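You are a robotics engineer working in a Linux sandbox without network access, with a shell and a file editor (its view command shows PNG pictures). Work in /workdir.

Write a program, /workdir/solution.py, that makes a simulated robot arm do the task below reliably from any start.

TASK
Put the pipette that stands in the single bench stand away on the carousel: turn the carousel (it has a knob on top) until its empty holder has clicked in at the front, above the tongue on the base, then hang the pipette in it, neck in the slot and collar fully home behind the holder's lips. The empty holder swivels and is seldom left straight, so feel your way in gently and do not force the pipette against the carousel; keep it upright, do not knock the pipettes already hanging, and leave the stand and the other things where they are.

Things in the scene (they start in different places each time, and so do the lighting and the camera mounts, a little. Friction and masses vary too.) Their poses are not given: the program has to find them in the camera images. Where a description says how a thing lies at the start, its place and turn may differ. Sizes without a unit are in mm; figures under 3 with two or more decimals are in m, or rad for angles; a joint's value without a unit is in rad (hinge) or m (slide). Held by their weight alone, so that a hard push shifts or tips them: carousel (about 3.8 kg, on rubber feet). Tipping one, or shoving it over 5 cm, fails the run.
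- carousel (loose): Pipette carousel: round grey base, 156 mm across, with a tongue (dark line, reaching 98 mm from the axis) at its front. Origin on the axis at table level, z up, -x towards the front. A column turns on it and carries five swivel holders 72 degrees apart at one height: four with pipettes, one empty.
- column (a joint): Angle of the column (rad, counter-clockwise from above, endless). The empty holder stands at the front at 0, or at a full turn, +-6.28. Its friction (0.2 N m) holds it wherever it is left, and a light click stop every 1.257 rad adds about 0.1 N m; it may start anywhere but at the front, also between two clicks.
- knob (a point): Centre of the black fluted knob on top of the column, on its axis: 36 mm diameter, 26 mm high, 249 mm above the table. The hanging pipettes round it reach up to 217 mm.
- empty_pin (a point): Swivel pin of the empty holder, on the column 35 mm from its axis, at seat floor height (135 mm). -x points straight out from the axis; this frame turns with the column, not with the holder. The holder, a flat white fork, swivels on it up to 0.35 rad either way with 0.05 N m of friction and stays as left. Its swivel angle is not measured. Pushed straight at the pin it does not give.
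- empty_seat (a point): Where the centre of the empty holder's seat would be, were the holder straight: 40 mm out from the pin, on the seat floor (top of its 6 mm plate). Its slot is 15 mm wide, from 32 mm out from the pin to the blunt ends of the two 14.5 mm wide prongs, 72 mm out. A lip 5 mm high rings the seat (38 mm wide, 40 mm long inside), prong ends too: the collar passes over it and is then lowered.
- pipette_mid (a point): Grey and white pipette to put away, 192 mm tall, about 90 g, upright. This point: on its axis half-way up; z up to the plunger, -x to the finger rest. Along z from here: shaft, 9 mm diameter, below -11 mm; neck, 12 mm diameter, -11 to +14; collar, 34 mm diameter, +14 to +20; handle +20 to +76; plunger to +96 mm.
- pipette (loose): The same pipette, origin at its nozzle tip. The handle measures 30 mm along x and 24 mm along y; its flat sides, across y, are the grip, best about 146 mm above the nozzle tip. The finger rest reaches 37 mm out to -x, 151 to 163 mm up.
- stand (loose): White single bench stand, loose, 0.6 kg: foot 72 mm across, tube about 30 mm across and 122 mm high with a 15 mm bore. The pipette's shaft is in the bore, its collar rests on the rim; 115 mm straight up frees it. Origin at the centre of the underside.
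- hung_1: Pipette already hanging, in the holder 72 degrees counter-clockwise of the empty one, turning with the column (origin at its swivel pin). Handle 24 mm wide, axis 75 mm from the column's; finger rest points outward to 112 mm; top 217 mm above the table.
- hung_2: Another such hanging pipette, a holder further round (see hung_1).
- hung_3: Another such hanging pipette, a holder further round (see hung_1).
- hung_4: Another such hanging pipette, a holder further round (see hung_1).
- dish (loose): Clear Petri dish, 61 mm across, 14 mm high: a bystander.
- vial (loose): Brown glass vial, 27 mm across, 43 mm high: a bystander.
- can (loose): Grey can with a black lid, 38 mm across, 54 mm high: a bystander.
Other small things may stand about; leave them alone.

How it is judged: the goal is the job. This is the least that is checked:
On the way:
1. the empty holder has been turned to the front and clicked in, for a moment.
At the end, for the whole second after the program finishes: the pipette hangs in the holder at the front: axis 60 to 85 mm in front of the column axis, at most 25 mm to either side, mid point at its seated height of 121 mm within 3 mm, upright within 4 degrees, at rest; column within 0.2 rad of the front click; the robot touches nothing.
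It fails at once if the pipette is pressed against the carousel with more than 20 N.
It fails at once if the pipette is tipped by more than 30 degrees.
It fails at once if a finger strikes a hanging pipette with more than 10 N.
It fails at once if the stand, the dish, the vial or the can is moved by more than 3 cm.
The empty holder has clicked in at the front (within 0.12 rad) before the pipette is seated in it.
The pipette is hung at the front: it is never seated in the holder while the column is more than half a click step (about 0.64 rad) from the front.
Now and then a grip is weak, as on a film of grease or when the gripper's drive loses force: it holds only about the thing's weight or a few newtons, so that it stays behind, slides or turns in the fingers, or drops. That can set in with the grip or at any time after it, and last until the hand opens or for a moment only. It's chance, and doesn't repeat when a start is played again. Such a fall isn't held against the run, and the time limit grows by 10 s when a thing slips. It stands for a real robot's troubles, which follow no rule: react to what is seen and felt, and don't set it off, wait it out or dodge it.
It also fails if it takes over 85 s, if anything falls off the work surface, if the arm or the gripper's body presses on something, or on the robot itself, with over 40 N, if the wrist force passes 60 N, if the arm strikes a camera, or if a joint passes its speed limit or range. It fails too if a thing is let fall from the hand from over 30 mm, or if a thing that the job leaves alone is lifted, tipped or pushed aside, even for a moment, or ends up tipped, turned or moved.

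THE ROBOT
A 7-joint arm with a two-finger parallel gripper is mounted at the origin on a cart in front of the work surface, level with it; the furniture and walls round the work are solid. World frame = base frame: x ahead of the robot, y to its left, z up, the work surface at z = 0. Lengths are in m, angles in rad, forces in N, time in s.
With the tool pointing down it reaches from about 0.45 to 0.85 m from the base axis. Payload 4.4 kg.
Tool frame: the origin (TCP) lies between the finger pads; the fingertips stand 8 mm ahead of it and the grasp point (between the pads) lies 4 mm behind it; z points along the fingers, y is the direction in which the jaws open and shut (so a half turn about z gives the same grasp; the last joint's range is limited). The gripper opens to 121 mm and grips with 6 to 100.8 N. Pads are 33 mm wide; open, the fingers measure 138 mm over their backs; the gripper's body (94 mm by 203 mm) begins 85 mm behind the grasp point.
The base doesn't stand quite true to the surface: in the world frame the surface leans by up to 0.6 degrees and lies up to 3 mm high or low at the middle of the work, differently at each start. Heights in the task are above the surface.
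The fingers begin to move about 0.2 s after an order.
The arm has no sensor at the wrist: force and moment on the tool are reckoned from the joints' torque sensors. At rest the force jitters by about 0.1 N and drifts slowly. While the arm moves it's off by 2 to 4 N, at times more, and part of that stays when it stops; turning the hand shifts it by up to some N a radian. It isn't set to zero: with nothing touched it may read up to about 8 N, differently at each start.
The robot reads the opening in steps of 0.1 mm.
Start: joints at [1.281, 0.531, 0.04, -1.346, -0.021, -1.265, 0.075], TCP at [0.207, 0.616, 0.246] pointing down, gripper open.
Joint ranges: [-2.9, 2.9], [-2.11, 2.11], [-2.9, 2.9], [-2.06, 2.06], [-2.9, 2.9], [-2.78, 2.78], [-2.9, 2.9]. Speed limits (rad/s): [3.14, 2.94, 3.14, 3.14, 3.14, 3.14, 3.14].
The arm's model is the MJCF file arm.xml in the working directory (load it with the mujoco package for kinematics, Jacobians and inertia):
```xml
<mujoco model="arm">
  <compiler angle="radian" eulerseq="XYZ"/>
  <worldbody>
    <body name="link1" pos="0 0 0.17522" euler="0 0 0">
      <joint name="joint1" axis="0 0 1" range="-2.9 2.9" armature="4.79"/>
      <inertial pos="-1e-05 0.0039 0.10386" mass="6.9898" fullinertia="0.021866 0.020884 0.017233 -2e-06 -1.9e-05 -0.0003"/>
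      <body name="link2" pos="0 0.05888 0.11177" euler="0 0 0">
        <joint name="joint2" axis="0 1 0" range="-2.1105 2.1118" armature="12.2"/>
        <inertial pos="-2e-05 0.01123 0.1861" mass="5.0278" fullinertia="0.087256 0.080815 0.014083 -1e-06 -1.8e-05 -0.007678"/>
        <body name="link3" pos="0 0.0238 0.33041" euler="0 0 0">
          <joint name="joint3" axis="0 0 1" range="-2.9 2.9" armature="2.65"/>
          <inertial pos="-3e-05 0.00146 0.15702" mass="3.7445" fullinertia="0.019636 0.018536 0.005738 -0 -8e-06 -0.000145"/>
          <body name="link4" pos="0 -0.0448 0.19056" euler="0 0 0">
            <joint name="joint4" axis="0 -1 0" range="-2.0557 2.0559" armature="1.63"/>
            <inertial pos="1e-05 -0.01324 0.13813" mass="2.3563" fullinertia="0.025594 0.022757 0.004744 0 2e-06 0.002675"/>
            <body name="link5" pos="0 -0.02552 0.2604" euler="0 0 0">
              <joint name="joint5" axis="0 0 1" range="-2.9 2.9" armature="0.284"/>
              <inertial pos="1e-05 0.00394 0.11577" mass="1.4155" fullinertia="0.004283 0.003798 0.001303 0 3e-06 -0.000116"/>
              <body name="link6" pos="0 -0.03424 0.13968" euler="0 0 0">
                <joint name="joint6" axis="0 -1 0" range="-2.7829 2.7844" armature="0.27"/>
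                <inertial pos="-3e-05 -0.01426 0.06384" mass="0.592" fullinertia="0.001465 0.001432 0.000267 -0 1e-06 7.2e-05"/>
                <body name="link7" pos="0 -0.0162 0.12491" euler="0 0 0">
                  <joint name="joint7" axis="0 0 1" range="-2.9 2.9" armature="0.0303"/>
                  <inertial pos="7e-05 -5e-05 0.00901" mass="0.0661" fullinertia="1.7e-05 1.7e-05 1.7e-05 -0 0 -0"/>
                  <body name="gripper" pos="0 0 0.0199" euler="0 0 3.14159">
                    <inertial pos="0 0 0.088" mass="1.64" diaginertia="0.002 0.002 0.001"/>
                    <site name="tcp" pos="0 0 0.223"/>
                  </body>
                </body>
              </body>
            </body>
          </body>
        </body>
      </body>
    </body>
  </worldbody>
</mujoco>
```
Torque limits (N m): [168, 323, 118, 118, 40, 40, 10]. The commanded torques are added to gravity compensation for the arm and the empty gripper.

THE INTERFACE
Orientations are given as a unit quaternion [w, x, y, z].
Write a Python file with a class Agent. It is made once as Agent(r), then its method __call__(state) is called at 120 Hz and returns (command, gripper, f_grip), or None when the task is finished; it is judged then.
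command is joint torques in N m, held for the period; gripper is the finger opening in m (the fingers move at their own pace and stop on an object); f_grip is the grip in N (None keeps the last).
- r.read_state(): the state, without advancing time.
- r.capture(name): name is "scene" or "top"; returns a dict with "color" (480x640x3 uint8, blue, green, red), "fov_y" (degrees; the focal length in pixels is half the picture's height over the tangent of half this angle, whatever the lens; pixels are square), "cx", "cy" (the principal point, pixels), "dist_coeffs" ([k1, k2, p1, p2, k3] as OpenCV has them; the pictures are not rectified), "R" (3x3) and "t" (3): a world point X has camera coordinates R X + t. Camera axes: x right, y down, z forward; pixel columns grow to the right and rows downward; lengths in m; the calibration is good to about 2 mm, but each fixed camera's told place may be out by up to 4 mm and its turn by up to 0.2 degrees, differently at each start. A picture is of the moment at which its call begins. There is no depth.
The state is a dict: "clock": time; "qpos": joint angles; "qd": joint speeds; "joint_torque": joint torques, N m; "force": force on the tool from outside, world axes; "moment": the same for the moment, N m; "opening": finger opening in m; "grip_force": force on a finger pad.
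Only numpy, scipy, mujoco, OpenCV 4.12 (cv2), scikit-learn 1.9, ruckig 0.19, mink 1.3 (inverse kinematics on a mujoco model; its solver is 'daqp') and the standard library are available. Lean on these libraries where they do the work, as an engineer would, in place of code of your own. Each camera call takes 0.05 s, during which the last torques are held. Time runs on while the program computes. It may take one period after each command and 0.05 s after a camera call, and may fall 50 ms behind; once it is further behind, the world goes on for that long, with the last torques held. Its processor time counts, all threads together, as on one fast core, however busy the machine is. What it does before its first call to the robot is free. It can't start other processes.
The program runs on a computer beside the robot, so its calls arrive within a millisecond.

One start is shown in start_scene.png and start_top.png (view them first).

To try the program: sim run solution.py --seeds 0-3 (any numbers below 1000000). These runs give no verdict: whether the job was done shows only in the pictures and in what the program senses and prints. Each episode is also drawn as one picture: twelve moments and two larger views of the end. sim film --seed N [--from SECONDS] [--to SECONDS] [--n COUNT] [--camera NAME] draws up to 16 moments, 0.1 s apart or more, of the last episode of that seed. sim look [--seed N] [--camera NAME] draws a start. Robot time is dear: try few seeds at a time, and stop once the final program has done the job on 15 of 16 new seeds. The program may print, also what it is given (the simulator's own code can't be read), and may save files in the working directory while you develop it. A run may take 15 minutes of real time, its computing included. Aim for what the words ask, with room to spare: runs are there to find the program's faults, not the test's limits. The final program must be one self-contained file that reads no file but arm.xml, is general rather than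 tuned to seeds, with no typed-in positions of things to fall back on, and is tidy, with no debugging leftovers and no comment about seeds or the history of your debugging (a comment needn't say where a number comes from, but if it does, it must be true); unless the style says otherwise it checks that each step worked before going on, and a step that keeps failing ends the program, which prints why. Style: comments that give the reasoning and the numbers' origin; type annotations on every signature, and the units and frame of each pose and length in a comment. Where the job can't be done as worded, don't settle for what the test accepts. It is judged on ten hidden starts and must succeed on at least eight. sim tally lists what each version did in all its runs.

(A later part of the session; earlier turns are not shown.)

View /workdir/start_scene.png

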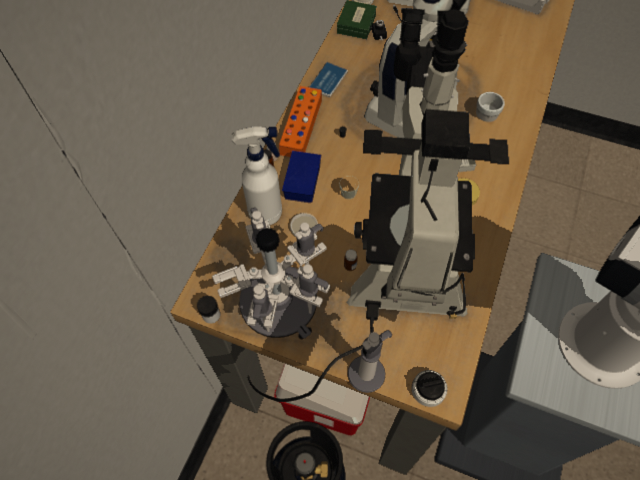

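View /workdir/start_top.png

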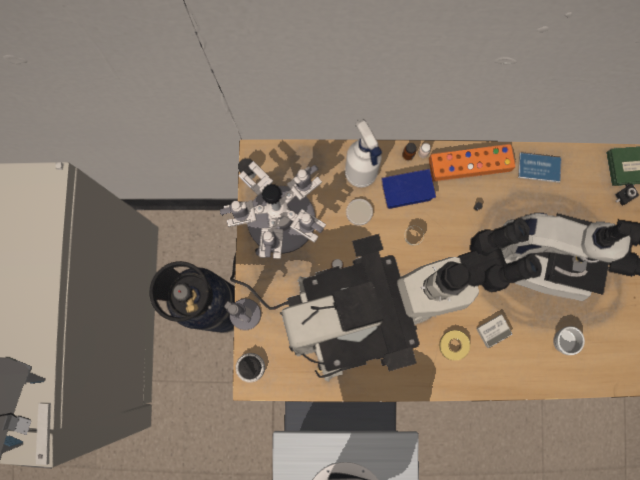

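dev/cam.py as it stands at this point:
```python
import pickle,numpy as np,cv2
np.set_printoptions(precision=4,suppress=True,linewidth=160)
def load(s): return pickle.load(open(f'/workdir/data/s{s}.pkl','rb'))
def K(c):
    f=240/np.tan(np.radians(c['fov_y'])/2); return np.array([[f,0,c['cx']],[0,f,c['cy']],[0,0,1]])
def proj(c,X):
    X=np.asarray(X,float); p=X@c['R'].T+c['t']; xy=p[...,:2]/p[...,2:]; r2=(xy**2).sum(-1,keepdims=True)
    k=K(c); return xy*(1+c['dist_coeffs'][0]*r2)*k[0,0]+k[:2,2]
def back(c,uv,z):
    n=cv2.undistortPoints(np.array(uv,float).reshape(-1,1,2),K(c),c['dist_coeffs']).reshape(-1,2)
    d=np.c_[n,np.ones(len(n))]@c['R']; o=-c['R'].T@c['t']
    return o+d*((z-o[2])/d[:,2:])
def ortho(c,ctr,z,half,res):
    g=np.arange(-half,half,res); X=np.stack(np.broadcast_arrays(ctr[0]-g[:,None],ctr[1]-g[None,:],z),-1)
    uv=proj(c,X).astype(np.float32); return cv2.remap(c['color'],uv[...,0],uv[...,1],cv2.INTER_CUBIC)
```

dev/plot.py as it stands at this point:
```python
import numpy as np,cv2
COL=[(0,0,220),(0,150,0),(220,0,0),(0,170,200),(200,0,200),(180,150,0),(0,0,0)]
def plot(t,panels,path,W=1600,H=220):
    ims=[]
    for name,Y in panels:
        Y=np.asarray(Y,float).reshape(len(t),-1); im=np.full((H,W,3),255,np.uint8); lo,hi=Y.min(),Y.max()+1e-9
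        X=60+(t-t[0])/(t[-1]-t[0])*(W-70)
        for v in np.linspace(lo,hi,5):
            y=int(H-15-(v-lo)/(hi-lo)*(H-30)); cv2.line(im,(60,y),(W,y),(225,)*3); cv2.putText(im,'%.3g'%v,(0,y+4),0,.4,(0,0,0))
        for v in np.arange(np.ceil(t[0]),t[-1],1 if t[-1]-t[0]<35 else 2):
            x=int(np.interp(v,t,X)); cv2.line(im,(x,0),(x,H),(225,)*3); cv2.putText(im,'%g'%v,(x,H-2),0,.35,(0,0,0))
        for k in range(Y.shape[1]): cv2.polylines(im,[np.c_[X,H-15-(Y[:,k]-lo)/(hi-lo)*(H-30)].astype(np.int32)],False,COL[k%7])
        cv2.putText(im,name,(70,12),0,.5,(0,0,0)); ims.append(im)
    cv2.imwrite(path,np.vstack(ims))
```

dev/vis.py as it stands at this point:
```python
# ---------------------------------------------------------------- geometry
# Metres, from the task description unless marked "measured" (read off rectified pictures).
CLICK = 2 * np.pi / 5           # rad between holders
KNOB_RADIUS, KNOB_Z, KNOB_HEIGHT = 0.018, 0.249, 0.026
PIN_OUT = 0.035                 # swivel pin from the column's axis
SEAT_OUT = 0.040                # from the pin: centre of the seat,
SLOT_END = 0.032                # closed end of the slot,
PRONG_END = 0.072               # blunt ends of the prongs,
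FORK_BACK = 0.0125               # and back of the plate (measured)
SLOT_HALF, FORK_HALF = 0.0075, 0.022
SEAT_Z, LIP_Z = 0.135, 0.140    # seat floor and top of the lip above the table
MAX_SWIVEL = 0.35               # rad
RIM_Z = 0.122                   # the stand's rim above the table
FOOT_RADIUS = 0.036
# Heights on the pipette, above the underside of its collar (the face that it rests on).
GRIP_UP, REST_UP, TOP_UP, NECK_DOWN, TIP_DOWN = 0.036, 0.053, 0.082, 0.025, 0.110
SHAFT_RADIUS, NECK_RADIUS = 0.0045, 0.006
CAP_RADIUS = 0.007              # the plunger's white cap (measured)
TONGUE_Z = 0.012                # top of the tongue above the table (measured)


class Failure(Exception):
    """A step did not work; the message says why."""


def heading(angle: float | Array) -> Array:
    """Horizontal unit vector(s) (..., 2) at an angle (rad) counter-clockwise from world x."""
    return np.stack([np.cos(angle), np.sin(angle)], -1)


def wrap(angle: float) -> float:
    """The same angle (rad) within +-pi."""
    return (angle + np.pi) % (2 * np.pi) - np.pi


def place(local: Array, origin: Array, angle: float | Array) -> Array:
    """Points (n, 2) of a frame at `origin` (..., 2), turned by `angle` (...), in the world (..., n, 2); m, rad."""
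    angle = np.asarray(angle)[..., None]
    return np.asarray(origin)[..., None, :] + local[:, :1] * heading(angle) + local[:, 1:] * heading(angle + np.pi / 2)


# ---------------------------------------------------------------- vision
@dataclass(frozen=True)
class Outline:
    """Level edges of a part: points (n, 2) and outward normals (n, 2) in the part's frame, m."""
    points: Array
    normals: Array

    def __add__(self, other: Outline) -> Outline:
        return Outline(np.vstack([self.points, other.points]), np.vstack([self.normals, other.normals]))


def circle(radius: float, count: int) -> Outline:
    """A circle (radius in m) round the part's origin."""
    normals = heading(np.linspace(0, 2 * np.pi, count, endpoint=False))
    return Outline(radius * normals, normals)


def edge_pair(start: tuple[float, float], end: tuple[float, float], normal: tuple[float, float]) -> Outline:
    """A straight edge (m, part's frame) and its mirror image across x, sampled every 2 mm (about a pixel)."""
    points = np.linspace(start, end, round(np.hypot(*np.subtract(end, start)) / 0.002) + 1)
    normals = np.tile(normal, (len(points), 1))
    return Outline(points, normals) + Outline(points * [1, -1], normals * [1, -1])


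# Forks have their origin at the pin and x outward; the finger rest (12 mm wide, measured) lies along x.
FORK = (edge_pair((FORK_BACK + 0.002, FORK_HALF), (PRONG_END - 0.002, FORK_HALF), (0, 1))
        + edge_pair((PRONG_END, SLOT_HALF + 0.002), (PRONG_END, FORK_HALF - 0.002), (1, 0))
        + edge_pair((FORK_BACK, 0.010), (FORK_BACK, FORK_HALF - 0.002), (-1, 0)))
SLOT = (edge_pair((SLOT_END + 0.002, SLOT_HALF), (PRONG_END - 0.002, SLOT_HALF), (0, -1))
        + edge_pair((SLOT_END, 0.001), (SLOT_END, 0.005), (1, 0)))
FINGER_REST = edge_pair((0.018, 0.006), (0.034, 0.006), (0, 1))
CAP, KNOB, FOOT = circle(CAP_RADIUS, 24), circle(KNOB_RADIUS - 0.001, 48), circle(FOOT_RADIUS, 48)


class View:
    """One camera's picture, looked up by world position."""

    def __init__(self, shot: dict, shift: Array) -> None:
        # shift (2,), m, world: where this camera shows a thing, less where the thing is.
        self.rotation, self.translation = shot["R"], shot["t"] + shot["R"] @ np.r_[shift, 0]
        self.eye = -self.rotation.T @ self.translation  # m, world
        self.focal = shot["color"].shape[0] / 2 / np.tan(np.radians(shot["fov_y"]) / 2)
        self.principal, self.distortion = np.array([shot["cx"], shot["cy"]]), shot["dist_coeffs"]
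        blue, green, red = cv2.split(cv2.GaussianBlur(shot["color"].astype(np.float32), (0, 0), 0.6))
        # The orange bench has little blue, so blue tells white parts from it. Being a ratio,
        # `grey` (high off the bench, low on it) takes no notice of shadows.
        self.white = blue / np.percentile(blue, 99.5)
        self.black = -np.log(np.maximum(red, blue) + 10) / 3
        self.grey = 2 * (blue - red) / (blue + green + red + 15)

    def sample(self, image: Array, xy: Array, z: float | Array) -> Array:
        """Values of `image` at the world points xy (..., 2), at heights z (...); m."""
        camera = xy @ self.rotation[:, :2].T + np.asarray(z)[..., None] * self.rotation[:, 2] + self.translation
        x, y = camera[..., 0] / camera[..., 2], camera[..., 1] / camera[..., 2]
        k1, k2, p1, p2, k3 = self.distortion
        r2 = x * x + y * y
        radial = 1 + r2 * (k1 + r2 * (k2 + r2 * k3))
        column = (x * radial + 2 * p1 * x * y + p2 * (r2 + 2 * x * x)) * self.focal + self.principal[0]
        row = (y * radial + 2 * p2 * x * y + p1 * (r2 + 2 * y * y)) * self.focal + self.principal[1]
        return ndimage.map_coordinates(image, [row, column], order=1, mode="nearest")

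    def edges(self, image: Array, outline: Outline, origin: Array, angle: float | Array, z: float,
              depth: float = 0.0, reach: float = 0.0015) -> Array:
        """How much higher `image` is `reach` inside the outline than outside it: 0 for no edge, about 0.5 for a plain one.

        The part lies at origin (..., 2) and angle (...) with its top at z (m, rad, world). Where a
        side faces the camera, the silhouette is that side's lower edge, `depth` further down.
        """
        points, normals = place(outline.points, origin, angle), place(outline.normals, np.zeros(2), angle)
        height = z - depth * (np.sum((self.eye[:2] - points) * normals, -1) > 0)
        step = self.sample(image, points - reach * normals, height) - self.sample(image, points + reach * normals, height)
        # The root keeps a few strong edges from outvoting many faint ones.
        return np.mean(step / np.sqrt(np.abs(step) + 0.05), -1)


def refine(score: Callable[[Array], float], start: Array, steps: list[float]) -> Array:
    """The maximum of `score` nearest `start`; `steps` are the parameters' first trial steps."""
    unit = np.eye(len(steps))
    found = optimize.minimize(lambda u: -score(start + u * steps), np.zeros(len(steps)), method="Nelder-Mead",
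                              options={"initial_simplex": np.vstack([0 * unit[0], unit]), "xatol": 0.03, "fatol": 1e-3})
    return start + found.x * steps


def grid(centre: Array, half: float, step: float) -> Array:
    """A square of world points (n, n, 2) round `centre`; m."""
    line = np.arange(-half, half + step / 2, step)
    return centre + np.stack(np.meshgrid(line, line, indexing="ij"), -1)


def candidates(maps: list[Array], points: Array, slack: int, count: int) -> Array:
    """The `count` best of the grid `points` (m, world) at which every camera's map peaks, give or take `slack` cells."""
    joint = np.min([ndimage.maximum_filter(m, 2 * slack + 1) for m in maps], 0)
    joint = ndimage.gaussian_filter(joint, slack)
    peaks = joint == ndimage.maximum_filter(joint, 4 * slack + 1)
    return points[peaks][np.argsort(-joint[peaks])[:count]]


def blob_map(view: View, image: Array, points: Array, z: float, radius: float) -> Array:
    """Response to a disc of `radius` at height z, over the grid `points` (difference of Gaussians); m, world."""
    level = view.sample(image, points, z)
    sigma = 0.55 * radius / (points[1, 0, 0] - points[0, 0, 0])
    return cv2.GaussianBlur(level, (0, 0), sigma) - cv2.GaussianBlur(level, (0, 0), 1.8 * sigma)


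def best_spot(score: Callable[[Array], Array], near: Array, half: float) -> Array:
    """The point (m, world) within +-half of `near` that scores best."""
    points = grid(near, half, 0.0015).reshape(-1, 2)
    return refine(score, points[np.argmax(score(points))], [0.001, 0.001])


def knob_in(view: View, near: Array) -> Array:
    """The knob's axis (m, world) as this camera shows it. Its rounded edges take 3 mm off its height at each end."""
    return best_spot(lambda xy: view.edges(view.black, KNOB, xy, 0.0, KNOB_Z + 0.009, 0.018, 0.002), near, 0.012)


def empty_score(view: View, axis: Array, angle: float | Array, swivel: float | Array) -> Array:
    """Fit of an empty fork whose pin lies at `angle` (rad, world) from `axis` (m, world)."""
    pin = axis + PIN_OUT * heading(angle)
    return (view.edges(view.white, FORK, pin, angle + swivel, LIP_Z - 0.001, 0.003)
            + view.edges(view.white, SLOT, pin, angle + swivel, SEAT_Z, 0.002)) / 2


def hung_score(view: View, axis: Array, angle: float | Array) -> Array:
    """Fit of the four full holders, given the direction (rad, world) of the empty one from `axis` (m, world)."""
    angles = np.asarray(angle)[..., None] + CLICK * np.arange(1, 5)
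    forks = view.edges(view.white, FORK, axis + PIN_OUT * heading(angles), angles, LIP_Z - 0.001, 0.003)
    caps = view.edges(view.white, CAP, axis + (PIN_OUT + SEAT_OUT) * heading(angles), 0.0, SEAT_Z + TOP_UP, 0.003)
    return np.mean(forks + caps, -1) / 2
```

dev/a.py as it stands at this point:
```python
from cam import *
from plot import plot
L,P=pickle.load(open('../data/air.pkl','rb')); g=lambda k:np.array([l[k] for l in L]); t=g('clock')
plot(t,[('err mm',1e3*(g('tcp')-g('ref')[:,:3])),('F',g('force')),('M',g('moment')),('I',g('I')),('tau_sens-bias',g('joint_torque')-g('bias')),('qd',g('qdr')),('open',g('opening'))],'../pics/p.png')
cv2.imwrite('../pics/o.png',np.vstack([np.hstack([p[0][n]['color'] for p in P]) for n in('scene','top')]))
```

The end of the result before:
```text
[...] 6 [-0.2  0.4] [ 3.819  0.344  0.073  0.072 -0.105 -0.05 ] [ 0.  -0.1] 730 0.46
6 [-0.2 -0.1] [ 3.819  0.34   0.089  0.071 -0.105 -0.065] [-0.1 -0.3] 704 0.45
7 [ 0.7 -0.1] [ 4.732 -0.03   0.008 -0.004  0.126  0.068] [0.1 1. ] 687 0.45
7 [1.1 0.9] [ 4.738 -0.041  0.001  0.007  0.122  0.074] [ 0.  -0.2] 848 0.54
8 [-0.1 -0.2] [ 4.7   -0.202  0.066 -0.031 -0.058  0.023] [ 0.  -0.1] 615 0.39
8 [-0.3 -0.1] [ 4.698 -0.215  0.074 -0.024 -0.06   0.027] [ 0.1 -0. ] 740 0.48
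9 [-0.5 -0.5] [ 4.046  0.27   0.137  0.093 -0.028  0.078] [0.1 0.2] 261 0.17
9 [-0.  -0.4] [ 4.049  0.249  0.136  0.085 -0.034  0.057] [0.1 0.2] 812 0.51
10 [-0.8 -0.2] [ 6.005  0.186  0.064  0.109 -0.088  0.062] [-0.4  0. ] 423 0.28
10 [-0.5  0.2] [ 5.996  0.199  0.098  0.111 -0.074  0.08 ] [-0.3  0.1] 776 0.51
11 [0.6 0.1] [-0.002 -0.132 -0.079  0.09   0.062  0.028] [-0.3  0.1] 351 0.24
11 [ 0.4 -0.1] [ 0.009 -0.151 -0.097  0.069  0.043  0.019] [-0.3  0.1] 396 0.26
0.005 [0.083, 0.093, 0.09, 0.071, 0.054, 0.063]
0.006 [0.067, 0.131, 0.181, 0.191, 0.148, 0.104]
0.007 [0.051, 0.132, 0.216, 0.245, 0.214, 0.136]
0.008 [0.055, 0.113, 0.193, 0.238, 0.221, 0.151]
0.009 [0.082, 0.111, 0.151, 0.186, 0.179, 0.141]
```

```bash
cd /workdir/dev; python - <<'E'
s=open('vis.py').read()
s=s[:s.index('def empty_score')]
s=s.replace('''FINGER_REST = edge_pair((0.018, 0.006), (0.034, 0.006), (0, 1))
''','''FINGER_REST = edge_pair((0.018, 0.006), (0.034, 0.006), (0, 1))
TONGUE = edge_pair((0.084, 0.012), (0.096, 0.012), (0, 1)) + edge_pair((0.100, 0.001), (0.100, 0.007), (1, 0))
TONGUE_LINE = edge_pair((0.080, 0.0015), (0.094, 0.0015), (0, 1))
BOSS, EJECTOR = circle(0.0075, 16), circle(0.005, 12)
''')
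s+='''def cap_score(view: View, xy: Array, collar_z: float) -> Array:
    """Fit of the white plunger cap of a pipette whose collar rests at xy (..., 2) and collar_z; m, world."""
    return view.edges(view.white, CAP, xy, 0.0, collar_z + TOP_UP, 0.003)


def fork_score(view: View, pin: Array, direction: float | Array, full: bool) -> Array:
    """Fit of a holder that points from `pin` (m, world) along `direction` (rad, world)."""
    plate = view.edges(view.white, FORK, pin, direction, LIP_Z - 0.001, 0.003)
    if full:
        return plate + cap_score(view, pin + SEAT_OUT * heading(direction), SEAT_Z) / 2
    return plate + view.edges(view.white, SLOT, pin, direction, SEAT_Z, 0.002)


@dataclass(frozen=True)
class Column:
    """The column as seen: axis (m, world); the directions (rad, world) of the five pins from the
    axis and of the five forks from their pins; how plainly each holds a pipette; quality of the fit."""
    axis: Array
    pins: Array
    forks: Array
    filled: Array
    quality: float


def column_sweep(views: list[View], axes: list[Array]) -> Column:
    """The column to within 3 degrees, given its axis (m, world) in each view."""
    per_click = 24
    pins, swivels = np.meshgrid(np.arange(5 * per_click) * CLICK / per_click, np.linspace(-MAX_SWIVEL, MAX_SWIVEL, 13), indexing="ij")
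    plates = np.mean([v.edges(v.white, FORK, a + PIN_OUT * heading(pins), pins + swivels, LIP_Z - 0.001, 0.003) for v, a in zip(views, axes)], 0)
    caps = np.mean([cap_score(v, a + PIN_OUT * heading(pins) + SEAT_OUT * heading(pins + swivels), SEAT_Z) for v, a in zip(views, axes)], 0)
    fit = plates + caps.clip(0) / 2
    total = fit.max(1).reshape(5, per_click).mean(0)
    rows = np.argmax(total) + per_click * np.arange(5)
    best = rows, fit[rows].argmax(1)
    return Column(np.mean(axes, 0), pins[best], (pins + swivels)[best], caps[best], total.max())


def column_fit(view: View, axis: Array, rough: Column, empty: int) -> Column:
    """Refine axis (m, world), turn and all five swivels in one view. The full holders are not quite straight either."""
    steps = np.r_[0.001, 0.001, 0.02, [0.03] * 5]
    full = np.arange(5) != empty

    def cost(u: Array) -> float:
        change = u * steps
        pins, forks = axis + change[:2] + PIN_OUT * heading(rough.pins + change[2]), rough.forks + change[3:]
        return -(fork_score(view, pins[full], forks[full], True).sum() + fork_score(view, pins[~full], forks[~full], False).sum()
                 + 0.5 * view.edges(view.white, BOSS, pins, 0.0, LIP_Z + 0.001, 0.002).sum())

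    found = optimize.minimize(cost, np.zeros(8), method="L-BFGS-B", options={"eps": 0.05, "ftol": 1e-4, "maxfun": 250})
    change = found.x * steps
    return Column(axis + change[:2], rough.pins + change[2], rough.forks + change[3:], rough.filled, -found.fun / 5)


def tongue_score(view, axis, a):
    return view.edges(view.grey, TONGUE, axis, a, TONGUE_Z, 0.006, 0.005), view.edges(view.black, TONGUE_LINE, axis, a, TONGUE_Z, 0.0, 0.002)
'''
open('vis.py','w').write(s)
E
cat > t6.py <<'E'
exec(open('head.py').read()+open('vis.py').read())
from cam import load,proj
import time
def draw(c,ctr,items,half=62,f=6):
    u=proj(c,ctr).astype(int); x0,y0=u-half
    im=cv2.resize(c['color'][y0:y0+2*half,x0:x0+2*half],None,fx=f,fy=f,interpolation=cv2.INTER_CUBIC)
    for xy,z,col in items:
        xy=xy.reshape(-1,2)
        for p in (proj(c,np.c_[xy,np.full(len(xy),z)])-[x0,y0]+.5)*f: cv2.circle(im,tuple(int(a) for a in p),1,col,-1)
    return im
rows=[]
for s in range(12):
    d=load(s); t0=time.time(); V=[View(d[n][0],np.zeros(2)) for n in('scene','top')]
    P=grid(np.array([0.55,0]),0.4,0.003)
    C=candidates([blob_map(v,v.black,P,KNOB_Z,KNOB_RADIUS) for v in V],P,3,4)
    KK=[[knob_in(v,c) for v in V] for c in C]; S=[column_sweep(V,K) for K in KK]; i=np.argmax([c.quality for c in S]); K=KK[i]; c=S[i]; e=c.filled.argmin()
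    F=[column_fit(v,k,c,e) for v,k in zip(V,K)]; t1=time.time()-t0
    print(s,np.round([c.quality for c in S],2),c.filled.round(2),[(round(f.pins[e],3),round(f.forks[e]-f.pins[e],3),round(f.quality,2)) for f in F].__repr__().replace('np.float64',''),round(t1,2))
    A=np.radians(np.arange(0,360,.5)); o=[]
    for v,f in zip(V,F):
        a,b=tongue_score(v,f.axis,A); t=a+b/2; j=t.argmax(); o.append(A[j]); near=np.abs(wrap(A-o[0]))<.12
        print('   tongue',np.degrees(A[j]),a[j].round(2),b[j].round(2),'alt',t[~near].max().round(2),np.degrees(A[~near][t[~near].argmax()]),'line',np.degrees(A[near][b[near].argmax()]),'edge',np.degrees(A[near][a[near].argmax()]))
    C=candidates([blob_map(v,v.white,P,.204,CAP_RADIUS) for v in V],P,3,16); C=C[np.linalg.norm(C-K[1],axis=1)>.15]
    PP=[[best_spot(lambda xy:cap_score(v,xy,RIM_Z),c,.012) for v in V] for c in C]
    sc=np.array([[np.mean([cap_score(v,p,RIM_Z) for v,p in zip(V,pp)]),np.mean([v.edges(v.grey,FOOT,p,0.,.006,.004,.003) for v,p in zip(V,pp)])] for pp in PP]); i=sc.sum(1).argmax(); pp=PP[i]
    print('   pip',i,sc[np.argsort(-sc.sum(1))[:3]].round(2).tolist(),pp[0],pp[1],'shifted diff',(1e3*(pp[0]-K[0]-pp[1]+K[1])).round(1))
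    ft=[best_spot(lambda xy:v.edges(v.grey,FOOT,xy,0.,.006,.004,.002),p,.003) for v,p in zip(V,pp)]
    r=V[0].edges(V[0].grey,FINGER_REST,pp[0],A,.175,.006,.002); ej=[v.edges(v.white,EJECTOR,p-.014*heading(A),0.,.19,0) for v,p in zip(V,pp)]
    print('   foot-cap',[(1e3*(f-p)).round(1) for f,p in zip(ft,pp)],'yaw',np.degrees(A[r.argmax()]),r.max().round(2),[np.degrees(A[x.argmax()]) for x in ej])
    y=A[r.argmax()]
    if s<8: rows.append(np.vstack([draw(d['scene'][0],np.r_[F[0].axis+.09*heading(o[0]),.01],[(place((TONGUE+TONGUE_LINE).points,F[0].axis,o[0]),TONGUE_Z,(0,0,255))],14,7)]+[draw(d[n][0],np.r_[p,.19],[(place(CAP.points,p,0.),.204,(0,0,255)),(place(FINGER_REST.points,p,y),.175,(0,255,0)),(place(EJECTOR.points,p-.014*heading(y),y),.19,(255,0,0))],24,4)[:, :192].repeat(1,0) if 0 else cv2.copyMakeBorder(draw(d[n][0],np.r_[p,.19],[(place(CAP.points,p,0.),.204,(0,0,255)),(place(FINGER_REST.points,p,y),.175,(0,255,0)),(place(EJECTOR.points,p-.014*heading(y),y),.19,(255,0,0))],24,4),0,0,2,2,0) for n,p in zip(('scene','top'),pp)]))
cv2.imwrite('../pics/o.png',np.hstack(rows))
E
python t6.py
```

View /workdir/pics/o.png

```text
0 [0.55 0.07 0.05 0.08] [-0.    0.41  0.42  0.46  0.39] [((0.816), (-0.327), np.float32(0.8)), ((0.821), (-0.329), np.float32(0.72))] 1.14
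   tongue 142.0 0.48 0.22 alt 0.28 334.5 line 142.0 edge 142.0
   tongue 143.0 0.42 0.18 alt 0.21 298.0 line 142.5 edge 143.5
   pip 0 [[0.5, 0.3499999940395355], [0.38999998569488525, 0.009999999776482582], [0.3700000047683716, 0.019999999552965164]] [0.3975 0.2206] [0.4046 0.224 ] shifted diff [ 0.6 -1.7]
   foot-cap [array([-0.5,  2.5]), array([0.4, 1.5])] yaw 182.5 0.42 [np.float64(189.0), np.float64(183.5)]
1 [0.5  0.09 0.1  0.07] [0.49 0.44 0.43 0.43 0.07] [((5.369), (0.194), np.float32(0.69)), ((5.369), (0.191), np.float32(0.74))] 0.68
   tongue 166.0 0.52 0.13 alt 0.43 279.0 line 172.5 edge 165.5
   tongue 254.5 0.47 0.04 alt 0.5 254.5 line 167.0 edge 166.0
   pip 0 [[0.5, 0.4099999964237213], [0.4300000071525574, 0.019999999552965164], [0.3700000047683716, 0.05000000074505806]] [0.3833 0.2144] [0.3776 0.2191] shifted diff [ 1.4 -2.7]
   foot-cap [array([-1.5,  0.3]), array([-0.8, -0.5])] yaw 205.0 0.45 [np.float64(214.0), np.float64(204.0)]
2 [0.47 0.11 0.07 0.09] [0.44 0.47 0.3  0.45 0.04] [((5.395), (0.133), np.float32(0.69)), ((5.39), (0.127), np.float32(0.7))] 0.59
   tongue 144.0 0.47 0.27 alt 0.47 217.0 line 150.5 edge 143.5
   tongue 263.0 0.41 0.07 alt 0.45 263.0 line 138.5 edge 146.5
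   pip 0 [[0.5, 0.3400000035762787], [0.3400000035762787, 0.019999999552965164], [0.3199999928474426, -0.0]] [0.3903 0.2232] [0.3946 0.2208] shifted diff [ 1.5 -2.9]
   foot-cap [array([1.2, 2.2]), array([1.6, 1.2])] yaw 161.0 0.41 [np.float64(181.0), np.float64(159.0)]
3 [0.55 0.07 0.06 0.07] [0.46 0.46 0.43 0.45 0.08] [((5.614), (0.055), np.float32(0.84)), ((5.61), (0.068), np.float32(0.74))] 0.56
   tongue 156.5 0.49 0.25 alt 0.3 281.5 line 163.0 edge 156.5
   tongue 273.5 0.33 0.06 alt 0.36 273.5 line 150.5 edge 160.0
   pip 0 [[0.5099999904632568, 0.3700000047683716], [0.3700000047683716, 0.009999999776482582], [0.3400000035762787, 0.03999999910593033]] [0.369  0.2135] [0.3666 0.2102] shifted diff [0.8 0.2]
   foot-cap [array([ 2.3, -0.3]), array([ 2. , -0.3])] yaw 192.5 0.45 [np.float64(201.00000000000003), np.float64(190.5)]
4 [0.55 0.1  0.08 0.07] [0.45 0.45 0.42 0.4  0.08] [((5.401), (0.178), np.float32(0.81)), ((5.376), (0.208), np.float32(0.77))] 0.64
   tongue 145.0 0.49 0.26 alt 0.36 276.5 line 145.0 edge 144.5
   tongue 241.00000000000003 0.47 -0.04 alt 0.46 241.00000000000003 line 139.0 edge 147.5
   pip 0 [[0.49000000953674316, 0.36000001430511475], [0.4000000059604645, 0.019999999552965164], [0.41999998688697815, -0.009999999776482582]] [0.3924 0.2094] [0.3896 0.2157] shifted diff [-1.  -3.3]
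   foot-cap [array([-1.6, -0.1]), array([-0.7, -1.5])] yaw 191.0 0.39 [np.float64(199.5), np.float64(191.0)]
5 [0.58 0.09 0.07 0.07] [0.44 0.47 0.39 0.41 0.11] [((5.491), (0.335), np.float32(0.85)), ((5.484), (0.341), np.float32(0.79))] 0.55
   tongue 149.0 0.53 0.3 alt 0.48 281.0 line 149.5 edge 148.5
   tongue 264.5 0.48 0.06 alt 0.51 264.5 line 151.0 edge 149.5
   pip 0 [[0.49000000953674316, 0.3499999940395355], [0.3700000047683716, 0.0], [0.3100000023841858, 0.05000000074505806]] [0.3706 0.2093] [0.3668 0.2127] shifted diff [-1.5 -3.2]
   foot-cap [array([0.1, 1.7]), array([0.6, 1.1])] yaw 168.0 0.35 [np.float64(178.0), np.float64(165.5)]
6 [0.53 0.08 0.07 0.07] [0.43 0.42 0.43 0.05 0.44] [((3.818), (0.348), np.float32(0.75)), ((3.822), (0.332), np.float32(0.73))] 0.54
   tongue 152.0 0.49 0.23 alt 0.45 321.5 line 152.0 edge 151.5
   tongue 251.0 0.39 -0.03 alt 0.37 251.0 line 147.5 edge 145.5
   pip 0 [[0.49000000953674316, 0.25999999046325684], [0.36000001430511475, 0.019999999552965164], [0.3199999928474426, 0.029999999329447746]] [0.4142 0.2151] [0.4187 0.2232] shifted diff [-7.2 -6.3]
   foot-cap [array([-1.2,  1.1]), array([-8.1, -5.7])] yaw 223.0 0.44 [np.float64(232.5), np.float64(24.000000000000004)]
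7 [0.6  0.08 0.08 0.05] [0.46 0.46 0.45 0.03 0.46] [((4.736), (-0.037), np.float32(0.95)), ((4.736), (-0.047), np.float32(0.84))] 0.67
   tongue 147.0 0.52 0.26 alt 0.36 233.0 line 147.5 edge 147.0
   tongue 148.5 0.44 0.18 alt 0.39 299.5 line 148.5 edge 148.5
   pip 0 [[0.5199999809265137, 0.25], [0.4099999964237213, 0.019999999552965164], [0.3199999928474426, 0.09000000357627869]] [0.3757 0.2216] [0.3891 0.2257] shifted diff [-9.5 -4. ]
   foot-cap [array([0.7, 2.1]), array([-8.6, -1.8])] yaw 206.0 0.42 [np.float64(215.0), np.float64(0.5)]
8 [0.54 0.07 0.07 0.05] [0.45 0.43 0.41 0.04 0.42] [((4.699), (-0.201), np.float32(0.82)), ((4.697), (-0.216), np.float32(0.77))] 0.64
   tongue 163.0 0.48 0.25 alt 0.35 233.0 line 163.0 edge 162.5
   tongue 163.5 0.44 0.15 alt 0.4 268.5 line 157.0 edge 163.5
   pip 0 [[0.49000000953674316, 0.3700000047683716], [0.4399999976158142, 0.0], [0.4000000059604645, 0.029999999329447746]] [0.4088 0.2126] [0.4037 0.2133] shifted diff [ 0.4 -0.9]
   foot-cap [array([-0.2, -0.4]), array([-0.3, -0.5])] yaw 185.5 0.38 [np.float64(195.0), np.float64(181.5)]
9 [0.55 0.07 0.06 0.05] [0.47 0.46 0.42 0.14 0.47] [((4.05), (0.265), np.float32(0.77)), ((4.053), (0.243), np.float32(0.74))] 0.64
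   tongue 162.5 0.48 0.26 alt 0.43 211.5 line 162.5 edge 161.5
   tongue 266.5 0.45 -0.04 alt 0.44 266.5 line 156.5 edge 164.0
   pip 0 [[0.5099999904632568, 0.3499999940395355], [0.36000001430511475, 0.009999999776482582], [0.33000001311302185, 0.029999999329447746]] [0.3967 0.2269] [0.4032 0.2264] shifted diff [ 0.7 -1.8]
   foot-cap [array([-1.1,  0.4]), array([-0., -1.])] yaw 196.50000000000003 0.41 [np.float64(201.00000000000003), np.float64(195.5)]
10 [0.5  0.1  0.05 0.04] [0.42 0.39 0.36 0.43 0.01] [((6.011), (0.175), np.float32(0.75)), ((6.001), (0.191), np.float32(0.7))] 0.64
   tongue 146.0 0.46 0.25 alt 0.31 29.000000000000004 line 146.0 edge 145.5
   tongue 146.5 0.37 0.13 alt 0.28 303.5 line 146.5 edge 147.0
   pip 0 [[0.44999998807907104, 0.4000000059604645], [0.3400000035762787, -0.009999999776482582], [0.3199999928474426, 0.009999999776482582]] [0.3898 0.208 ] [0.3891 0.2094] shifted diff [ 0.4 -1.2]
   foot-cap [array([-1.1,  1.4]), array([0.1, 1.3])] yaw 211.5 0.42 [np.float64(217.0), np.float64(209.0)]
11 [0.49 0.07 0.08 0.06] [0.08 0.38 0.38 0.39 0.46] [((0.001), (-0.137), np.float32(0.64)), ((0.008), (-0.152), np.float32(0.68))] 0.59
   tongue 144.0 0.53 0.24 alt 0.33 12.000000000000002 line 150.5 edge 143.5
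   tongue 234.0 0.4 0.02 alt 0.42 234.0 line 137.5 edge 146.5
   pip 0 [[0.4699999988079071, 0.4099999964237213], [0.36000001430511475, 0.05999999865889549], [0.3799999952316284, 0.019999999552965164]] [0.3674 0.2244] [0.3649 0.224 ] shifted diff [ 0.6 -0.8]
   foot-cap [array([ 0.3, -0.8]), array([ 0.7, -1.5])] yaw 190.5 0.46 [np.float64(199.0), np.float64(191.5)]
```

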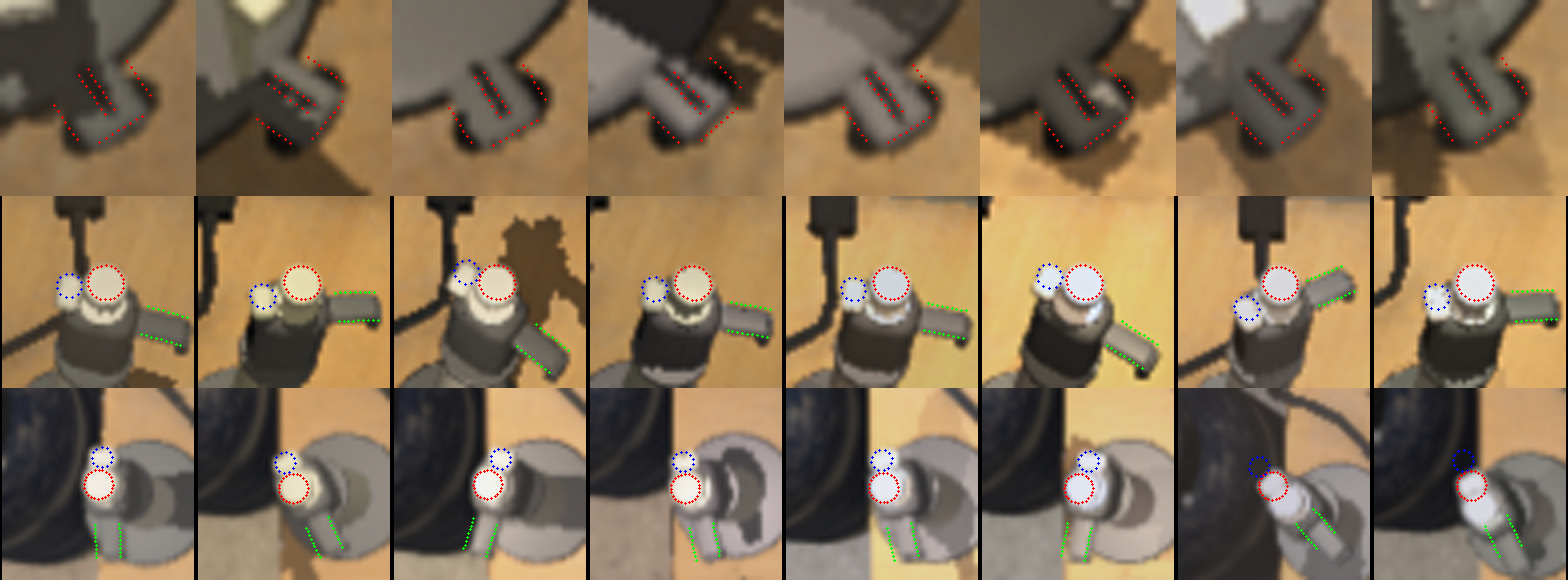

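```bash
cd /workdir/dev; cat > a3.py <<'E'
from cam import *
from plot import plot
import sys
L=pickle.load(open(sys.argv[1],'rb'))[0]; g=lambda k:np.array([l[k] for l in L]); t=g('clock')
F,M,y=g('force'),g('moment'),g('ref')[:,3]
def rot(v): return np.c_[np.cos(y)*v[:,0]+np.sin(y)*v[:,1],-np.sin(y)*v[:,0]+np.cos(y)*v[:,1],v[:,2]]
from scipy.ndimage import uniform_filter1d as u
f,m=rot(F),rot(M); hp=lambda v:u(v,6,axis=0)-u(v,120,axis=0)
A=np.stack([np.cross(e,hp(f)) for e in np.eye(3)],-1).reshape(-1,3); P=np.linalg.lstsq(A,hp(m).ravel(),rcond=None)[0]; print(P)
plot(t,[('F',F),('res tool',u(m-np.cross(P,f),4,axis=0)),('yaw',y)],'../pics/p.png')
E
python a3.py ../data/air.pkl
```

View /workdir/pics/p.png

```text
[ 0.0139  0.0444 -0.167 ]
```

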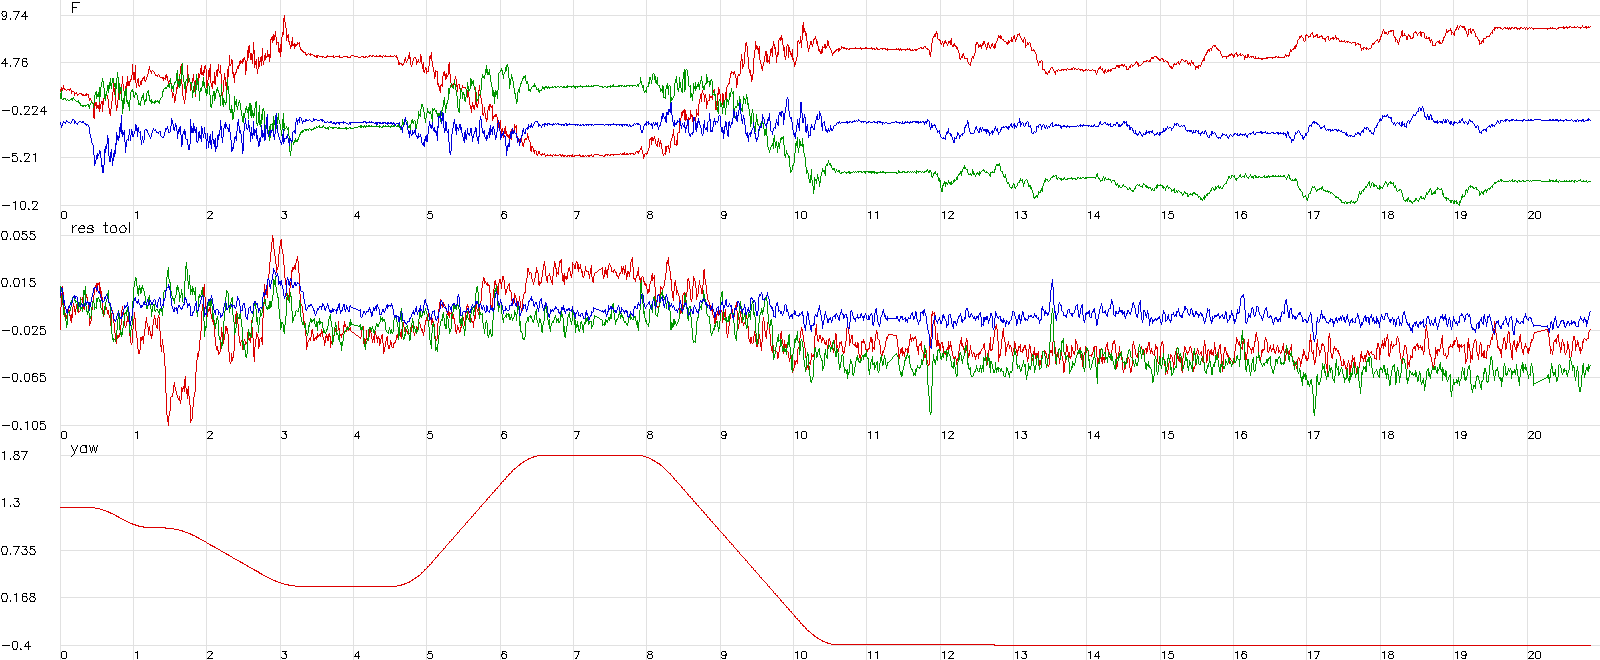

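```bash
cd /workdir/dev; python - <<'E'
s=open('vis.py').read()
s=s[:s.index('def tongue_score')]
s+='''def find_column(views: list[View], knobs: list[Array]) -> tuple[Column, int]:
    """The column, given its knob (m, world) in each view, and the index of its least filled holder."""
    rough = column_sweep(views, knobs)
    empty = int(rough.filled.argmin())
    fits = [column_fit(view, knob, rough, empty) for view, knob in zip(views, knobs)]
    # The top camera sees the forks square on, so their sides and any error in height trouble it least.
    mean = {name: np.average([getattr(fit, name) for fit in fits], 0, VIEW_WEIGHTS) for name in ("axis", "pins", "forks")}
    return Column(**mean, filled=rough.filled, quality=rough.quality), empty


def find_knob(views: list[View]) -> list[Array]:
    """The knob's axis (m, world) in each view: the dark disc at knob height that has five forks round it."""
    spots = candidates([blob_map(v, v.black, WORKSPACE, KNOB_Z, KNOB_RADIUS) for v in views], WORKSPACE, 3, 4)
    return max(([knob_in(v, spot) for v in views] for spot in spots), key=lambda knobs: column_sweep(views, knobs).quality)


def find_front(view: View, axis: Array) -> float:
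    """Direction (rad, world) of the tongue from `axis` (m, world). The holders hide the far side of the base."""
    towards = view.eye[:2] - axis
    angles = np.arctan2(towards[1], towards[0]) + np.radians(np.arange(-75, 75.1, 0.5))
    score = (view.edges(view.grey, TONGUE, axis, angles, TONGUE_Z, 0.006, 0.005)
             + view.edges(view.black, TONGUE_LINE, axis, angles, TONGUE_Z, 0.0, 0.002) / 2)
    if score.max() < 0.35:
        raise Failure("the tongue on the carousel's base is not in sight")
    return float(angles[score.argmax()])


def find_pipette(views: list[View], axis: Array) -> tuple[Array, float]:
    """Axis (m, world) of the pipette in the stand, and the direction (rad, world) of its finger rest."""
    def cap(view: View, xy: Array) -> Array:
        return cap_score(view, xy, RIM_Z)

    def foot(view: View, xy: Array) -> Array:
        return view.edges(view.grey, FOOT, xy, 0.0, 0.006, 0.004, 0.0025)

    def fit(spot: Array) -> tuple[float, list[Array]]:
        seen = [best_spot(lambda xy, v=v: cap(v, xy) + foot(v, xy), spot, 0.012) for v in views]
        return min(min(cap(v, xy), foot(v, xy)) for v, xy in zip(views, seen)), seen

    spots = candidates([blob_map(v, v.white, WORKSPACE, RIM_Z + TOP_UP, CAP_RADIUS) for v in views], WORKSPACE, 3, 16)
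    quality, seen = max((fit(spot) for spot in spots if np.linalg.norm(spot - axis) > 0.15), key=lambda found: found[0])
    if quality < 0.15:
        raise Failure("no pipette is to be seen in the stand")
    # The finger rest and the white tip ejector, 14 mm out and 9 mm below the cap (measured), face opposite ways.
    angles = np.radians(np.arange(0.0, 360.0))
    score = 2 * views[0].edges(views[0].grey, FINGER_REST, seen[0], angles, RIM_Z + REST_UP, 0.006, 0.002)
    for view, xy in zip(views, seen):
        score += view.edges(view.white, EJECTOR, xy - 0.014 * heading(angles), 0.0, RIM_Z + TOP_UP - 0.009)
    DBG.append((quality,seen))
    return np.mean(seen, 0), float(angles[score.argmax()])
'''
s=s.replace('''def candidates(''','''CAMERAS, VIEW_WEIGHTS = ("scene", "top"), (1, 2)
WORKSPACE = grid(np.array([0.55, 0.0]), 0.4, 0.003)  # m, world: the bench within the arm's reach
DBG=[]


def candidates(''')
open('vis.py','w').write(s)
E
cat > t7.py <<'E'
exec(open('head.py').read()+open('vis.py').read())
from cam import load
import time
D=[]
for s in range(12):
    d=load(s); t0=time.time(); V=[View(d[n][0],np.zeros(2)) for n in CAMERAS]
    K=find_knob(V); k=np.mean(K,0); V=[View(d[n][0],kk-k) for n,kk in zip(CAMERAS,K)]
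    c,e=find_column(V,[k,k]); f=find_front(V[0],c.axis); p,y=find_pipette(V,k); q,seen=DBG[-1]; D.append(1e3*(seen[0]-seen[1]))
    print(s,k,round(wrap(c.pins[e]-f),2),round(c.forks[e]-c.pins[e],2),round(np.degrees(f)),p,round(np.degrees(y)),round(q,2),D[-1].round(1),'gap',round((p-[.40,.118])@[-.246,.969],4),round(time.time()-t0,2))
print(np.mean(D,0),np.std(D,0))
E
python t7.py
cat > arm.py <<'E'
# ---------------------------------------------------------------- arm
PERIOD = 1 / 120                # s
GRASP_BEHIND_TCP = 0.004        # m
BANDWIDTH = 30.0                # rad/s of the joint servo: a quarter of a radian per control period
JOINT_FRICTION = np.array([2.4, 3.2, 1.7, 1.5, 0.4, 0.5, 0.12])  # N m, from slow moves in free air
Steps = Generator[None, None, None]


class Arm:
    """Moves the hand, always pointing down, along straight lines. Each generator step is one control period.

    A pose is [x, y, z, yaw, swing]: the grasp point (m, world), the direction of the tool's x axis
    (rad, world; the jaws move at right angles to it) and joint 3 (rad), which swings the elbow.
    """

    def __init__(self) -> None:
        self.model = mujoco.MjModel.from_xml_path("arm.xml")
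        self.model.jnt_range[:] += [0.03, -0.03]  # rad kept clear of the joint stops
        self.data = mujoco.MjData(self.model)
        self.reference = mink.Configuration(self.model)
        self.hand_task = mink.FrameTask("tcp", "site", position_cost=1.0, orientation_cost=0.3)
        self.swing_task = mink.PostureTask(self.model, cost=[0, 0, 0.02, 0, 0, 0, 0])
        self.limits = [mink.ConfigurationLimit(self.model)]
        self.speeds, self.integral = np.zeros(7), np.zeros(7)
        self.state: dict = {}
        self.pose = np.zeros(5)
        self.power = 0.0                      # W that the servo spends on friction and on contacts
        self.opening, self.grip = 0.121, 20.0  # m and N, as ordered

    def sense(self, state: dict) -> None:
        """Take in a new state; the first one also sets the reference."""
        self.data.qpos[:] = state["qpos"]
        mujoco.mj_forward(self.model, self.data)
        if not self.state:
            self.reference.update(state["qpos"])
            x_axis = self.data.site_xmat[0][::3]
            self.pose = np.r_[self.position, np.arctan2(x_axis[1], x_axis[0]), state["qpos"][2]]
        self.state = state

    @property
    def position(self) -> Array:
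        """Where the grasp point really is (m, world)."""
        return self.data.site_xpos[0] + [0, 0, GRASP_BEHIND_TCP]

    def torques(self) -> Array:
        """Joint torques (N m) that track the pose: computed torque, friction feed-forward and an integral."""
        down = mink.SO3.from_z_radians(self.pose[3]) @ mink.SO3.from_x_radians(np.pi)
        self.hand_task.set_target(mink.SE3.from_rotation_and_translation(down, self.pose[:3] - [0, 0, GRASP_BEHIND_TCP]))
        self.swing_task.set_target(np.eye(7)[2] * self.pose[4])
        before = self.reference.q
        for _ in range(2):
            step = mink.solve_ik(self.reference, [self.hand_task, self.swing_task], 1.0, "daqp", 1e-8, limits=self.limits)
            self.reference.integrate_inplace(step, 1.0)
        speeds = (self.reference.q - before) / PERIOD
        accelerations, self.speeds = np.clip((speeds - self.speeds) / PERIOD, -6, 6), speeds
        error = self.reference.q - self.state["qpos"]
        self.integral += self.inertia(6 * BANDWIDTH ** 2 * error) * PERIOD
        effort = (self.inertia(BANDWIDTH ** 2 * error + 1.8 * BANDWIDTH * (speeds - self.state["qd"]))
                  + self.integral + JOINT_FRICTION * np.tanh(speeds / 0.002))
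        self.power = float(effort @ speeds)
        return effort + self.inertia(accelerations)

    def inertia(self, accelerations: Array) -> Array:
        """The torques (N m) that give the joints these accelerations (rad/s^2)."""
        torques = np.zeros(7)
        mujoco.mj_mulM(self.model, self.data, torques, accelerations)
        return torques

    def wait(self, seconds: float) -> Steps:
        """Stand still."""
        for _ in range(round(seconds / PERIOD)):
            yield

    def path(self, goal: Array, speed: float, turn_rate: float = 1.6) -> Steps:
        """Follow a straight, jerk-limited line to the pose `goal`, at up to `speed` (m/s) and `turn_rate` (rad/s)."""
        order, trajectory = ruckig.InputParameter(5), ruckig.Trajectory(5)
        order.current_position, order.target_position = self.pose.tolist(), goal.tolist()
        line = np.abs(goal[:3] - self.pose[:3])
        order.max_velocity = [speed * (line.max() + 1e-9) / (np.linalg.norm(line) + 1e-9)] * 3 + [turn_rate, 0.8]
        order.max_acceleration, order.max_jerk = [1.0] * 3 + [4.0, 2.0], [6.0] * 3 + [25.0, 12.0]
        order.synchronization = ruckig.Synchronization.Phase
        ruckig.Ruckig(5).calculate(order, trajectory)
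        for tick in range(int(trajectory.duration / PERIOD) + 1):
            self.pose = np.array(trajectory.at_time(min((tick + 1) * PERIOD, trajectory.duration))[0])
            yield

    def goal(self, xy: Array | None = None, z: float | None = None, yaw: float | None = None, swing: float | None = None) -> Array:
        """The present pose with the given parts replaced (m and rad, world)."""
        parts = zip((xy, z, yaw, swing), np.split(self.pose, [2, 3, 4]))
        return np.hstack([old if new is None else new for new, old in parts])

    def move(self, goal: Array, speed: float = 0.45, turn_rate: float = 1.6) -> Steps:
        """Move to the pose `goal` through what should be free space."""
        for _ in self.path(goal, speed, turn_rate):
            # The servo lags by under 1 mm in free air.
            if np.linalg.norm(self.position - self.pose[:3]) > 0.004 + speed * PERIOD:
                raise Failure("the arm is held up by something in its way")
            yield

    def feel(self, goal: Array, speed: float, limit: float) -> Generator[None, None, bool]:
        """Move slowly towards the pose `goal`; stop and return True on meeting `limit` newtons.

        The force reading wanders by 2 to 4 N in motion, but at a steady speed the servo's power over
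        that speed is joint friction, which is steady, plus the force against the motion.
        """
        direction = (goal[:3] - self.pose[:3]) / np.linalg.norm(goal[:3] - self.pose[:3])
        resting, free, drag = self.state["force"], np.inf, []
        for _ in self.path(goal, speed):
            before = self.pose[:3]
            yield
            drag.append(self.power / speed)
            if len(drag) >= 36 and np.linalg.norm(goal[:3] - before) > 0.1 * speed:
                free = min(free, np.mean(drag[-18:]))
            if np.mean(drag[-5:]) > free + limit or (resting - self.state["force"]) @ direction > limit + 5:
                self.pose[:3] = self.position
                return True
        return False
E
cat > probe_tail.py <<'E'
import pickle
class Agent:
    def __init__(s,r): s.r=r; s.arm=Arm(); s.g=s.run(); s.log=[]
    def run(s):
        a=s.arm
        V=[View(s.r.capture(n),np.zeros(2)) for n in CAMERAS]; k=np.mean(find_knob(V),0); p,y=find_pipette(V,k); print(p,y)
        yield from a.wait(.1)
        yield from a.move(a.goal(z=.33))
        yield from a.move(a.goal(xy=[.38,.26],yaw=.25,swing=-.7))
        for x,z,yaw in((.385,.225,.25),(.385,.225,.25+.44),(.385,.225,.25-.44),(.385,.225,.25-.8),(.385,.225,.25+.8)):
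            yield from a.move(a.goal(xy=[x,.245],yaw=yaw)); yield from a.move(a.goal(z=z),.15); yield from a.wait(.2)
            hit=yield from a.feel(a.goal(xy=[x+.246*.07,.245-.07]),.02,2.5)
            print(yaw,z,hit,a.position,(a.position[:2]-[.40,.118])@[-.246,.969])
            yield from a.move(a.goal(xy=[x,.245]))
        # fingers open either side of the pipette, at grasp height
        yield from a.move(a.goal(xy=p+[-.246*.035,.035],yaw=.25)); yield from a.move(a.goal(z=.158),.05); yield from a.wait(.2)
        hit=yield from a.feel(a.goal(xy=p-[-.246*.03,.03]),.02,2.5); print('low',hit,a.position,(a.position[:2]-[.40,.118])@[-.246,.969])
        yield from a.move(a.goal(xy=a.pose[:2]+[0,.005]))
    def __call__(s,st):
        a=s.arm; a.sense(st)
        try: next(s.g)
        except (StopIteration,Failure) as e:
            print(e); pickle.dump((s.log,),open('/workdir/data/probe.pkl','wb')); return None
        tau=a.torques(); s.log.append(dict(st,ref=a.pose.copy(),pos=a.position.copy(),power=a.power,I=a.integral.copy(),tau=tau))
        return tau,a.opening,a.grip
E
cat head.py vis.py arm.py probe_tail.py > probe.py; cd ..; sim run dev/probe.py --seeds 11
```

```text
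0 [0.628  0.1018] -1.66 -0.33 142 [0.401  0.2228] 184 0.27 [ 0.2 -1.6] gap 0.1013 1.19
1 [0.6523 0.1304] 2.47 0.19 166 [0.3803 0.2167] 206 0.34 [ 1.1 -2.6] gap 0.1005 0.99
2 [0.6494 0.1251] 2.87 0.13 144 [0.393  0.2224] 163 0.27 [ 1.2 -2.9] gap 0.1028 0.97
3 [0.598 0.119] 2.88 0.06 157 [0.3686 0.2119] 193 0.34 [0.6 0.4] gap 0.0987 0.9
4 [0.6141 0.1016] 2.85 0.2 145 [0.3905 0.2122] 192 0.3 [-1.3 -2.4] gap 0.0936 0.96
5 [0.6268 0.1445] 2.88 0.34 149 [0.3689 0.2114] 169 0.3 [-1.9 -3.5] gap 0.0982 0.81
6 [0.6111 0.1318] 1.17 0.34 152 [0.4122 0.2164] 224 0.33 [ 0.6 -0.1] gap 0.0923 0.85
7 [0.6151 0.1499] 2.15 -0.04 148 [0.3774 0.2224] 208 0.31 [ 0.9 -0.4] gap 0.1068 1.04
8 [0.6339 0.1314] 1.85 -0.21 163 [0.4062 0.2127] 186 0.31 [ 0.5 -0.7] gap 0.0902 1.35
9 [0.6444 0.127 ] 1.22 0.25 162 [0.3997 0.2267] 198 0.25 [ 0.3 -1.7] gap 0.1054 1.17
10 [0.6142 0.0976] -2.82 0.19 146 [0.3893 0.209 ] 212 0.33 [ 0.2 -1.4] gap 0.0908 0.97
11 [0.5965 0.1037] -2.5 -0.15 144 [0.3663 0.2239] 191 0.32 [ 0.4 -0.4] gap 0.1109 1.11
[ 0.2237 -1.4203] [0.89   1.1641]
seed 11: ran (40.2 s, 0.82 s of it while the program computed)
  peaks (forces smoothed over 0.04 s; joint_speed as a share of its limit): {'wrist_N': 5.54, 'joint_speed': 0.53}
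  printed:
    [0.36631191 0.22384287] 3.3335788713091694
    0.25 0.225 False [0.40220634 0.17496612 0.22499035] 0.05465740574938223
    0.69 0.225 False [0.40221559 0.17495198 0.22499976] 0.05464143522025856
    -0.19 0.225 False [0.40220034 0.17498563 0.22499595] 0.05467779113530899
    -0.55 0.225 False [0.40222454 0.17495336 0.22501221] 0.05464056677062047
    1.05 0.225 False [0.40220765 0.17496397 0.22500015] 0.05465500612251128
    low False [0.37369373 0.19379115 0.15800693] 0.07991296910709142
seed 11 drawn, picture: /workdir/pics/film_14_11.png
1 run
```

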